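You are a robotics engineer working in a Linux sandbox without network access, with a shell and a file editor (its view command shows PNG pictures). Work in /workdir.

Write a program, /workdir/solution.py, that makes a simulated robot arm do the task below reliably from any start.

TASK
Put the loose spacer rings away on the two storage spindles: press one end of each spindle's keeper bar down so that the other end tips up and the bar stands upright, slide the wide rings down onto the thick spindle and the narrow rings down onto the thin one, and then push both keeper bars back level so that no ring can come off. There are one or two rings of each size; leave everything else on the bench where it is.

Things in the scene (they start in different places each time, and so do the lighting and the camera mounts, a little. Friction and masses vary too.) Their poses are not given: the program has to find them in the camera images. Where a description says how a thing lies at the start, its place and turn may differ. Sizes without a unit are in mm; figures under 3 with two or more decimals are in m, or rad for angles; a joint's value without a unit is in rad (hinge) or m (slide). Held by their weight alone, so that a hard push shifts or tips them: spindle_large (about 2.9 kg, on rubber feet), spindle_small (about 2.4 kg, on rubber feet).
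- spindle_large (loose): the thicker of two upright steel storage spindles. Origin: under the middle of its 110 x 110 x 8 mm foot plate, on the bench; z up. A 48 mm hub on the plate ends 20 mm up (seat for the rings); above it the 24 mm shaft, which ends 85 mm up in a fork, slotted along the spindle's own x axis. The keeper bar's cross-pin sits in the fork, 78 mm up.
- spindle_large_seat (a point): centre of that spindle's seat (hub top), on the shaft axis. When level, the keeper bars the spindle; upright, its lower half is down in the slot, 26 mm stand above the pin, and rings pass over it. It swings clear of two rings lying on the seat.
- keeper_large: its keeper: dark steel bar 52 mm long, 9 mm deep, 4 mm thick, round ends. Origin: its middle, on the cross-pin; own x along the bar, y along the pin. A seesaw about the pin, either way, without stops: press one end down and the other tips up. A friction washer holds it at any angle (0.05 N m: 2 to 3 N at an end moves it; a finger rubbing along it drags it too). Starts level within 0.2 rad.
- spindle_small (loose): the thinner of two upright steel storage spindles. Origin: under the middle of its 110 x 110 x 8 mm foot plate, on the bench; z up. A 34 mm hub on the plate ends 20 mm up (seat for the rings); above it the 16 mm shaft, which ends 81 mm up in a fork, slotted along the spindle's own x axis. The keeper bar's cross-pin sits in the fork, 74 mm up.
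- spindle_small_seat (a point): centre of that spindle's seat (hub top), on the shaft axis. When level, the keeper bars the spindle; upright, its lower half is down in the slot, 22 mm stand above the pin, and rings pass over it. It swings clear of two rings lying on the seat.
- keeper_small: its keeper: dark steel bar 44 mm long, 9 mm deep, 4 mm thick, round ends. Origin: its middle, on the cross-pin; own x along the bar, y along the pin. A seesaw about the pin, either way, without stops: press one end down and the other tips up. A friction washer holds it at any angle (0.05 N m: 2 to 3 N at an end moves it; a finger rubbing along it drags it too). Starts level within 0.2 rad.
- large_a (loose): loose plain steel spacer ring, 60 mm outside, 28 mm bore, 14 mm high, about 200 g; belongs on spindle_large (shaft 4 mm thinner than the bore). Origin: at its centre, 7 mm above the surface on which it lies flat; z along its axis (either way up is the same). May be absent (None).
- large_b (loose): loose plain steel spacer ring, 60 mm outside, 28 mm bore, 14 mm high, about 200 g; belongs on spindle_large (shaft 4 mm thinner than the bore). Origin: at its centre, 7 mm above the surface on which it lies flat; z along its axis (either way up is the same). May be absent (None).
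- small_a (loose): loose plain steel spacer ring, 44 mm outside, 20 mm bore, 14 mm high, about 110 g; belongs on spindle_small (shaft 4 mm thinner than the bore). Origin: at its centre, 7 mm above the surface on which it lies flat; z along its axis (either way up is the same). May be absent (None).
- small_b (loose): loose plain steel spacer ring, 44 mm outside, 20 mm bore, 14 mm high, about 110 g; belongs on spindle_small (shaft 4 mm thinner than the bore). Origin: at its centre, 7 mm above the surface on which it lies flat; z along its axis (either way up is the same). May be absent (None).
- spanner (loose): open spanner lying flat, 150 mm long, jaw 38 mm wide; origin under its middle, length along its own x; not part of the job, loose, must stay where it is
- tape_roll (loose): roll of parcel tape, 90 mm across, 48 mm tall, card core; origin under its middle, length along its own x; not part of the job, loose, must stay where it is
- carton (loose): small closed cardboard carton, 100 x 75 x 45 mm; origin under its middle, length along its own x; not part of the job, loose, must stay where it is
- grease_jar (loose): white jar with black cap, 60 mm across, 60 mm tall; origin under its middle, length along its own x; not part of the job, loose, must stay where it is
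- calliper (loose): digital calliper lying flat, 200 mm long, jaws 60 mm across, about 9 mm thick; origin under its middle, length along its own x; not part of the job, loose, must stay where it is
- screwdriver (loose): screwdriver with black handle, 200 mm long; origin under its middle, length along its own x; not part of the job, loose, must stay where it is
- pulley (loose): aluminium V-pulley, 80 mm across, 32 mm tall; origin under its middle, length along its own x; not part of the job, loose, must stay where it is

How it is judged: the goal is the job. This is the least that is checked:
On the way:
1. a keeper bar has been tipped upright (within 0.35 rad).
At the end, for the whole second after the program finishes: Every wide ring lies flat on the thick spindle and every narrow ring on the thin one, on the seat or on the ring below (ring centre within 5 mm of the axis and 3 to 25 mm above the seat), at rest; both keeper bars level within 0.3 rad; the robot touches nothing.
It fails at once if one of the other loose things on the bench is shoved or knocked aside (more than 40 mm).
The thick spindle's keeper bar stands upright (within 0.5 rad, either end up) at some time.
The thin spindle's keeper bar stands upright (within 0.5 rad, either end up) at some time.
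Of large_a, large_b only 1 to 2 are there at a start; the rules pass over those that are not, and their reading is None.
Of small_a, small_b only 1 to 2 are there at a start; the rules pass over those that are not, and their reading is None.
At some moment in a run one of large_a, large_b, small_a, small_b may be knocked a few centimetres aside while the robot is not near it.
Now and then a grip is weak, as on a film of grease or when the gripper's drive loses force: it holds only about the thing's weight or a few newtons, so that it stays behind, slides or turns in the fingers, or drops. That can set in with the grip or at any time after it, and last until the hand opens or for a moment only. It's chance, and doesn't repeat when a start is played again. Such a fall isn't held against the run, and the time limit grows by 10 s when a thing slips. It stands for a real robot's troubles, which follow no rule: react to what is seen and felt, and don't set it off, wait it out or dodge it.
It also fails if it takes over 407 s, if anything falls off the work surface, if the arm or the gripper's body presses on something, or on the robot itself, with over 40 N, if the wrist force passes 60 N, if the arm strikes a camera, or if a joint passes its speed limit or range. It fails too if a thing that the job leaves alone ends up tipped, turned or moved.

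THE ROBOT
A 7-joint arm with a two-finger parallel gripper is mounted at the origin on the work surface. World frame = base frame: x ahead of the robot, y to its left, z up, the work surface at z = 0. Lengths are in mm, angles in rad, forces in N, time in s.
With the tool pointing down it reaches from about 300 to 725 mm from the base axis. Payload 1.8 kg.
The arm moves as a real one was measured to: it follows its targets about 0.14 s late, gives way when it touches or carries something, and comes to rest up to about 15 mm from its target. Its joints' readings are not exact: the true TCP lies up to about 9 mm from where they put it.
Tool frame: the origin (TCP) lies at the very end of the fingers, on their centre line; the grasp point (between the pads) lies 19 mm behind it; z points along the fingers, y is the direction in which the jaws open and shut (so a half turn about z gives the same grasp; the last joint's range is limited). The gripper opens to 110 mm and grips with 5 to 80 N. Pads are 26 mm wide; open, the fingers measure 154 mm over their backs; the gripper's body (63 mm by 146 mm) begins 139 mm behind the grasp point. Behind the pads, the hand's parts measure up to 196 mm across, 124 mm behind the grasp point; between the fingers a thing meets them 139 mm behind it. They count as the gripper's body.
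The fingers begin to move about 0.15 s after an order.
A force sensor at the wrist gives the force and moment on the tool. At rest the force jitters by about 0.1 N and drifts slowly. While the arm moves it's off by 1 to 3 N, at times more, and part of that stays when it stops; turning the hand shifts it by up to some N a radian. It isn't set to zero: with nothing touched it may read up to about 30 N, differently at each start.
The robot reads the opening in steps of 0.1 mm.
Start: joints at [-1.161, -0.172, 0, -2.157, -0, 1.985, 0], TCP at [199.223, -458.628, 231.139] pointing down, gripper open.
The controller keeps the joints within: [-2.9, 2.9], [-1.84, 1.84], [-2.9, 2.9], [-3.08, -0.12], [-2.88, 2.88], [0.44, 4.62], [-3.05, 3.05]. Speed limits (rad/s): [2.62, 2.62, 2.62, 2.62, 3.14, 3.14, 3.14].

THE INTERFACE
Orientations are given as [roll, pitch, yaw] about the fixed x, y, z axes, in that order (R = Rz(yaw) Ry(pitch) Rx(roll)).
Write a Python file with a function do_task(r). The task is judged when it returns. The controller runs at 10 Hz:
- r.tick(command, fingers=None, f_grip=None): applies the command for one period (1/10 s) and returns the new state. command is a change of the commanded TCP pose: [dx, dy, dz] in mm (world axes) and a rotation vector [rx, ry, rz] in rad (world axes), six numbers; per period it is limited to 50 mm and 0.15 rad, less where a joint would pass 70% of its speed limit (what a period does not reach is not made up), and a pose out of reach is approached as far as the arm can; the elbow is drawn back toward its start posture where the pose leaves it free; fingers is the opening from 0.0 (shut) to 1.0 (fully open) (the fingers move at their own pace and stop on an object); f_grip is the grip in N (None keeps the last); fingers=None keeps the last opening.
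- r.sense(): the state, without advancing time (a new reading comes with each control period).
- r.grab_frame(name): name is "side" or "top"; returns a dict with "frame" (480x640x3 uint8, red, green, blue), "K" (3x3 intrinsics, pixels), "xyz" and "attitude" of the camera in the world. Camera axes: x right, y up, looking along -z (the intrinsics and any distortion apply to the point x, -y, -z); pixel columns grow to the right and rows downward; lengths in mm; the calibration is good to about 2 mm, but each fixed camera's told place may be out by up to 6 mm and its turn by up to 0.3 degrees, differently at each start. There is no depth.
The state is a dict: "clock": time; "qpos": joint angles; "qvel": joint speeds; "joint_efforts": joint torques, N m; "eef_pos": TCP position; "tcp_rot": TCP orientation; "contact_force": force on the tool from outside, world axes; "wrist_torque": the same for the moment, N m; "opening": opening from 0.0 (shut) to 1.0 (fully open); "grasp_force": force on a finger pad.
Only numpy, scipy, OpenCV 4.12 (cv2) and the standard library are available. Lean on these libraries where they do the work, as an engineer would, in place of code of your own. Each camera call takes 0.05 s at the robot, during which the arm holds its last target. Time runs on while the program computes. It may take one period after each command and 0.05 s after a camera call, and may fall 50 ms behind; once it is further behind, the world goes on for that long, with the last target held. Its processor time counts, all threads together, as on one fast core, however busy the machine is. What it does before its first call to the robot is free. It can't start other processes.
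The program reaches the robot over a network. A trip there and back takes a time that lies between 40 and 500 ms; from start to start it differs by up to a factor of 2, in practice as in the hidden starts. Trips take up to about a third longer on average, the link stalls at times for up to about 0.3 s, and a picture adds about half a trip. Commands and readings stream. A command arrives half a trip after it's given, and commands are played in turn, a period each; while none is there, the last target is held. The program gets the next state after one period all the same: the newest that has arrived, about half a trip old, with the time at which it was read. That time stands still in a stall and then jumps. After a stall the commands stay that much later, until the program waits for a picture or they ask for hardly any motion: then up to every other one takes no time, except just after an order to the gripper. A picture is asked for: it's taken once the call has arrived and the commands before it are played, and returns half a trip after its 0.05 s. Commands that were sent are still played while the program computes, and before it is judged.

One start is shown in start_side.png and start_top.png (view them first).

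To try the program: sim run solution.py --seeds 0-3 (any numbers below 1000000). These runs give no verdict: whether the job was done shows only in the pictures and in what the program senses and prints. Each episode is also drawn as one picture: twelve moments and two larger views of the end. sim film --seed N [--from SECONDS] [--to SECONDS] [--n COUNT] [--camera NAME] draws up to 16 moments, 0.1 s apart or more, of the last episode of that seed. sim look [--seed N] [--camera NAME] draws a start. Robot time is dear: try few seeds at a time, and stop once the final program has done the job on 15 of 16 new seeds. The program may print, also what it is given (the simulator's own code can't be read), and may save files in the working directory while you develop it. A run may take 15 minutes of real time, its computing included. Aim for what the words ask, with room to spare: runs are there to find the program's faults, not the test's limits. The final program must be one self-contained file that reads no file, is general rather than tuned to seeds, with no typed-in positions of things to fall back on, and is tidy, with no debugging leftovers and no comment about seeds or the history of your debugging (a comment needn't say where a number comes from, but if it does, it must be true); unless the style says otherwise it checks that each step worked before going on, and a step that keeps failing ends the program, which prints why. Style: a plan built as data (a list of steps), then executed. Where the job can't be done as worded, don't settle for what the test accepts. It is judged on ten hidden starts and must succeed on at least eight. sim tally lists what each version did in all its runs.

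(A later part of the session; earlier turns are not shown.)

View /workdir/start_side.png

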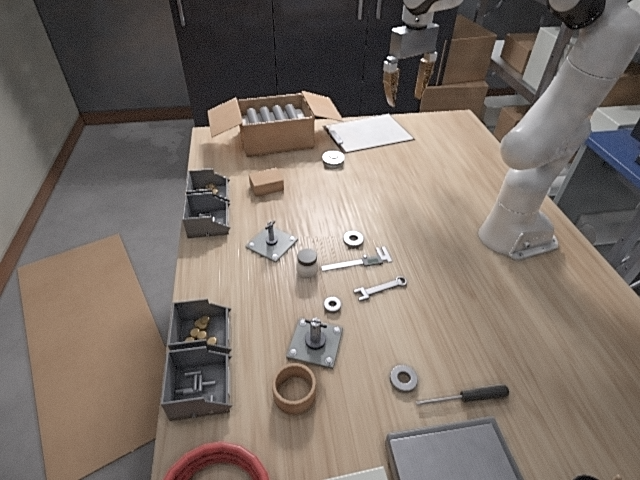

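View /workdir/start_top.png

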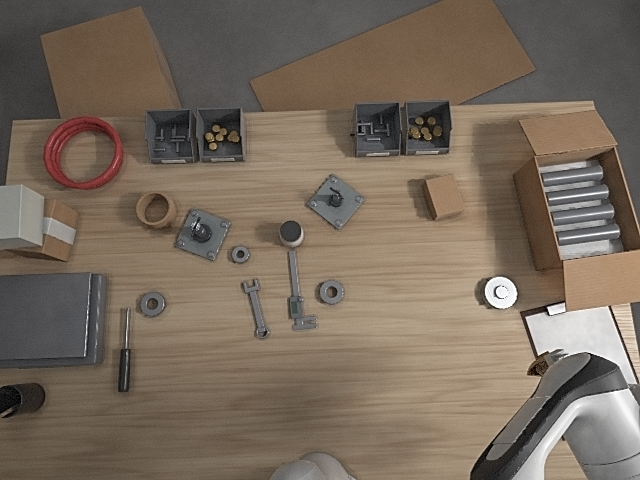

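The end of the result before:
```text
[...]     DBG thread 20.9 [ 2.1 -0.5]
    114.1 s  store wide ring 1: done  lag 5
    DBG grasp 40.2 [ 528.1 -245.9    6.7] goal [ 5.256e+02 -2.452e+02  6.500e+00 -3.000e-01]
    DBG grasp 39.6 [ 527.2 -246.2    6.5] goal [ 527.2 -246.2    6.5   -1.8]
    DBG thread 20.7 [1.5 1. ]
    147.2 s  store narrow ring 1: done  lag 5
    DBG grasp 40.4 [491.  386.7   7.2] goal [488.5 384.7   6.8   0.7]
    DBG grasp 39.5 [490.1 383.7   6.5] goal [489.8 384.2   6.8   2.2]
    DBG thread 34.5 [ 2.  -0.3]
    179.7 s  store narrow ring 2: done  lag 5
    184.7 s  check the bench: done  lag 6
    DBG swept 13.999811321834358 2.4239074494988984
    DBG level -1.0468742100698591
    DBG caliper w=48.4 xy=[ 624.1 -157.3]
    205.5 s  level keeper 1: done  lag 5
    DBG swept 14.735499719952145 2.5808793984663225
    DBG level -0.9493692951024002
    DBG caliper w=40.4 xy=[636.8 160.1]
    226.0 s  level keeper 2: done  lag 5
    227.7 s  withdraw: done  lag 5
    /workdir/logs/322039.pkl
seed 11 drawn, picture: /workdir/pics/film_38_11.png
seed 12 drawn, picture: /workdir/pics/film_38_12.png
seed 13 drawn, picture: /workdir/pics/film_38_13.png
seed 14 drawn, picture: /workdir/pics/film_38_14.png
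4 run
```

```bash
cd /workdir; python3 - <<'E'
import pickle,numpy as np
np.set_printoptions(precision=1,suppress=True,linewidth=250,floatmode='fixed')
for n in ('297845','310472','322039'):
    L,F=pickle.load(open('logs/%s.pkl'%n,'rb'))
    P=np.array([s['eef_pos'] for s in L]);P[1:]=(P[1:]+P[:-1])/2;f=np.array([s['contact_force'] for s in L]);f[1:]=(f[1:]+f[:-1])/2;G=np.array([s['goal'] for s in L])
    for i in range(1,len(L)):
        if L[i]['fn'].startswith('lower<level') and not L[i-1]['fn'].startswith('lower<level'):
            j=next(k for k in range(i,len(L)) if L[k]['fn'].startswith('lower<press')); e=next(k for k in range(j,len(L)) if not L[k]['fn'].startswith('lower<press'))
            c=G[j,:2]; u=G[i,:2]-c; u/=np.linalg.norm(u); print(n)
            for sl in (slice(i-18,i+26,3),slice(j+6,e+5,2)):
                print(' goal',(G[sl,:2]-c)@u); print(' x   ',(P[sl,:2]-c)@u); print(' z   ',P[sl,2]-P[e,2]); print(' fx  ',(f[sl,:2]-f[j,:2])@u); print(' fz  ',f[sl,2]-f[j,2]); print()
E
```

```text
297845
 goal [-1.6 12.9 21.4 22.0 22.0 20.2 15.0 15.0 15.0 15.0 15.0 15.0 15.0 15.0  7.5]
 x    [-19.7 -13.8  -7.8   1.5   8.1  11.7  14.9  15.7  15.9  16.4  17.4  18.5  19.4  19.4  17.8]
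 z    [ 5.3  6.1  7.3  7.7  8.4  8.3  8.1  8.0  7.5  6.8  5.0  2.2 -1.0  1.6  9.4]
 fx   [-0.2 -0.4 -2.1 -3.0 -2.5 -1.6 -0.5  0.6  1.1  1.1  1.8  2.3  2.6  1.6  0.6]
 fz   [-0.2  0.2  0.9  0.7  1.2  1.4  1.9  1.4  2.1  3.0  3.0  2.9  2.5  0.3 -0.1]

 goal [0.0 0.0 0.0 0.0 0.0 0.0 0.0 0.0 0.0 0.0 0.0]
 x    [-1.4 -1.6 -1.6 -1.7 -1.7 -1.6 -1.9 -1.9 -1.9 -1.9 -1.9]
 z    [10.7  8.9  6.7  4.8  3.1  2.0  1.1  0.6  0.1 -0.2 -0.4]
 fx   [ 0.8  0.8  0.5  0.9  0.6  0.1 -0.1 -0.6 -1.2 -1.2 -1.2]
 fz   [-0.4 -0.7 -0.4  0.1  0.9  1.7  2.7  3.6  4.9  5.8  6.8]

297845
 goal [ 3.0 17.3 25.4 26.0 26.0 24.2 19.0 19.0 19.0 19.0 19.0 19.0 19.0 19.0 12.4]
 x    [-19.2 -14.8  -8.2   2.5  11.0  17.6  20.9  22.9  22.4  23.3  25.2  26.5  27.6  28.1  24.2]
 z    [6.9 7.7 9.2 8.9 9.6 9.8 9.6 9.1 8.3 7.5 6.4 4.2 1.5 0.7 8.9]
 fx   [-0.5 -1.8 -2.6 -4.6 -2.3 -1.5 -1.6  0.1 -0.3  0.2  1.6  2.2  2.0  0.6 -0.7]
 fz   [-0.1  0.1 -0.2  0.6  1.2  0.9  1.1  0.6  1.4  1.9  2.7  2.7  2.8  0.3 -0.2]

 goal [0.0 0.0 0.0 0.0 0.0 0.0 0.0 0.0 0.0 0.0 0.0 0.0 0.0]
 x    [-1.6 -1.8 -1.8 -1.7 -1.3 -1.1 -0.7 -0.3  0.2  1.8  1.9  2.0  2.1]
 z    [12.7 10.9  8.9  6.8  5.5  4.9  3.9  2.5  1.4  0.6  0.2 -0.2 -0.4]
 fx   [-0.6 -0.4 -0.3 -0.6 -0.8 -1.3 -1.5 -1.1 -1.6 -1.4 -1.2 -1.2 -1.7]
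 fz   [-0.3 -0.5 -0.5 -0.1  1.3  1.9  1.8  2.3  4.0  4.6  5.5  7.0  8.0]

310472
 goal [ 8.0 21.0 26.0 26.0 26.0 24.2 19.0 19.0 19.0 19.0 19.0 19.0 19.0 17.2  1.8]
 x    [-16.5 -12.4  -2.2   4.9  11.9  15.6  18.9  21.1  20.7  21.0  21.5  22.3  23.2  22.9  22.9]
 z    [ 8.0  8.0  8.7  7.8  8.7  8.5  9.0  9.2  8.7  7.7  5.8  2.9  0.9  8.9 12.8]
 fx   [-1.2 -2.0 -3.1 -5.5 -4.6 -3.6 -2.3 -0.4 -0.1  0.2  0.1  0.1  0.6 -0.6  0.1]
 fz   [ 0.1  0.1 -0.2  0.6  1.5  1.4  1.4  1.5  2.1  2.9  3.1  3.2  1.5  0.2  0.1]

 goal [0.0 0.0 0.0 0.0 0.0 0.0 0.0 0.0 0.0 0.0 0.0 0.0 0.0]
 x    [-1.9 -2.2 -2.0 -1.8 -1.4 -1.3 -0.9 -0.9 -1.3 -1.0 -0.2  0.4  0.4]
 z    [13.8 12.1  9.8  7.8  5.6  3.7  2.6  1.8  0.9  0.5  0.2 -0.1 -0.4]
 fx   [-0.4 -0.5 -0.3 -0.5 -0.3 -1.0 -1.2 -1.6 -2.0 -1.9 -2.0 -2.3 -2.1]
 fz   [0.5 0.5 0.4 0.6 0.5 0.9 2.0 2.8 4.5 4.5 5.6 6.5 8.4]

310472
 goal [19.6 22.0 22.0 22.0 22.0 20.2 15.0 15.0 15.0 15.0 15.0 15.0 15.0 15.0  7.5]
 x    [-9.7 -2.1  5.4  8.9 10.4 11.7 15.5 17.2 16.4 16.8 18.5 20.3 21.1 21.7 18.1]
 z    [ 8.4  8.9  8.2  8.0  7.9  7.9  9.0  9.2  8.6  7.5  6.6  4.6  2.0  2.8 11.6]
 fx   [-2.7 -3.3 -4.2 -3.7 -3.3 -3.5 -1.1  0.8  1.0  1.0  1.4  2.4  2.4  1.7  0.6]
 fz   [ 0.5 -0.1  0.0  0.4  1.3  0.7  1.1  0.7  0.9  2.5  3.2  3.4  3.8  0.4 -0.2]

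 goal [0.0 0.0 0.0 0.0 0.0 0.0 0.0 0.0 0.0 0.0 0.0 0.0 0.0]
 x    [-0.6 -1.0 -1.0 -1.0 -0.9 -0.6  0.2  1.3  0.4  0.8  0.9  0.9  1.0]
 z    [13.2 11.4  9.4  7.2  5.4  4.0  3.1  2.0  1.3  0.7  0.2 -0.2 -0.4]
 fx   [ 1.1  0.3  0.1  0.4  0.1  0.7  0.3 -0.1 -0.3  0.0 -0.1 -0.0 -0.6]
 fz   [ 0.2  0.1 -0.1  0.4  0.7  1.5  2.0  2.9  3.6  4.3  5.7  6.0  7.3]

322039
 goal [-11.3   3.1  17.4  25.4  26.0  24.3  19.0  19.0  19.0  19.0  19.0  19.0  19.0  17.2   1.8]
 x    [-20.4 -18.0 -12.1   0.0  10.3  20.7  24.5  24.0  22.6  23.6  25.8  26.8  27.2  20.9  19.8]
 z    [ 6.6  6.6  7.5  7.9  9.2  9.5  8.7  8.2  7.9  6.8  4.4  1.5  0.0  9.6 12.3]
 fx   [-0.1  0.2 -2.7 -3.8 -3.0 -1.2  0.3  1.2  1.1  2.0  2.2  2.6  2.5 -0.1 -0.3]
 fz   [-0.5  0.3  1.3  0.8  1.5  0.9  0.2  0.9  1.9  1.7  2.8  2.1  0.6  0.3 -0.1]

 goal [0.0 0.0 0.0 0.0 0.0 0.0 0.0 0.0 0.0 0.0 0.0 0.0 0.0]
 x    [0.2 0.5 0.7 0.7 0.6 0.6 0.4 0.3 1.5 1.8 1.8 1.8 1.7]
 z    [11.5  9.6  7.8  5.8  3.8  2.6  2.1  1.7  0.7  0.4  0.0 -0.3  0.8]
 fx   [-0.3 -0.0 -0.1 -0.4 -0.2 -0.0 -0.2  0.3  1.2  0.9  1.2  1.3  1.1]
 fz   [-0.4 -0.4 -0.9 -0.2  0.1  1.8  2.5  4.0  4.2  5.2  6.7  7.5  3.0]

322039
 goal [-6.3  8.6 19.6 22.0 22.0 20.3 15.0 15.0 15.0 15.0 15.0 15.0 15.0 15.0  2.2]
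 x    [-20.7 -15.8  -9.4   1.1   8.7  14.2  18.0  18.6  18.2  20.4  21.8  23.2  24.4  21.4  15.5]
 z    [ 6.2  6.2  7.4  8.2  9.1  9.7  9.4  8.5  7.9  7.2  5.4  2.9  0.6  6.7 12.3]
 fx   [ 0.4  0.3 -2.5 -3.3 -2.9 -0.9  0.4  1.5  2.3  2.2  2.9  3.0  4.0  1.4 -0.0]
 fz   [ 0.4  0.7  1.7  0.9  1.8  2.1  1.4  1.3  2.3  3.2  3.0  4.4  3.8 -0.2  0.6]

 goal [0.0 0.0 0.0 0.0 0.0 0.0 0.0 0.0 0.0 0.0 0.0 0.0 0.0]
 x    [0.4 1.0 1.2 1.4 1.2 1.5 2.2 2.7 2.9 2.9 2.9 3.1 3.1]
 z    [12.1 10.4  9.2  8.2  7.1  5.9  4.4  2.3  0.8  0.2  0.0 -0.1 -0.0]
 fx   [0.6 0.1 0.1 0.9 0.0 1.3 1.3 1.4 1.5 2.8 2.7 3.0 2.5]
 fz   [ 0.2 -0.2  0.7  0.7  2.0  3.3  3.1  2.0  4.1  5.8  6.7  7.5  7.5]
```

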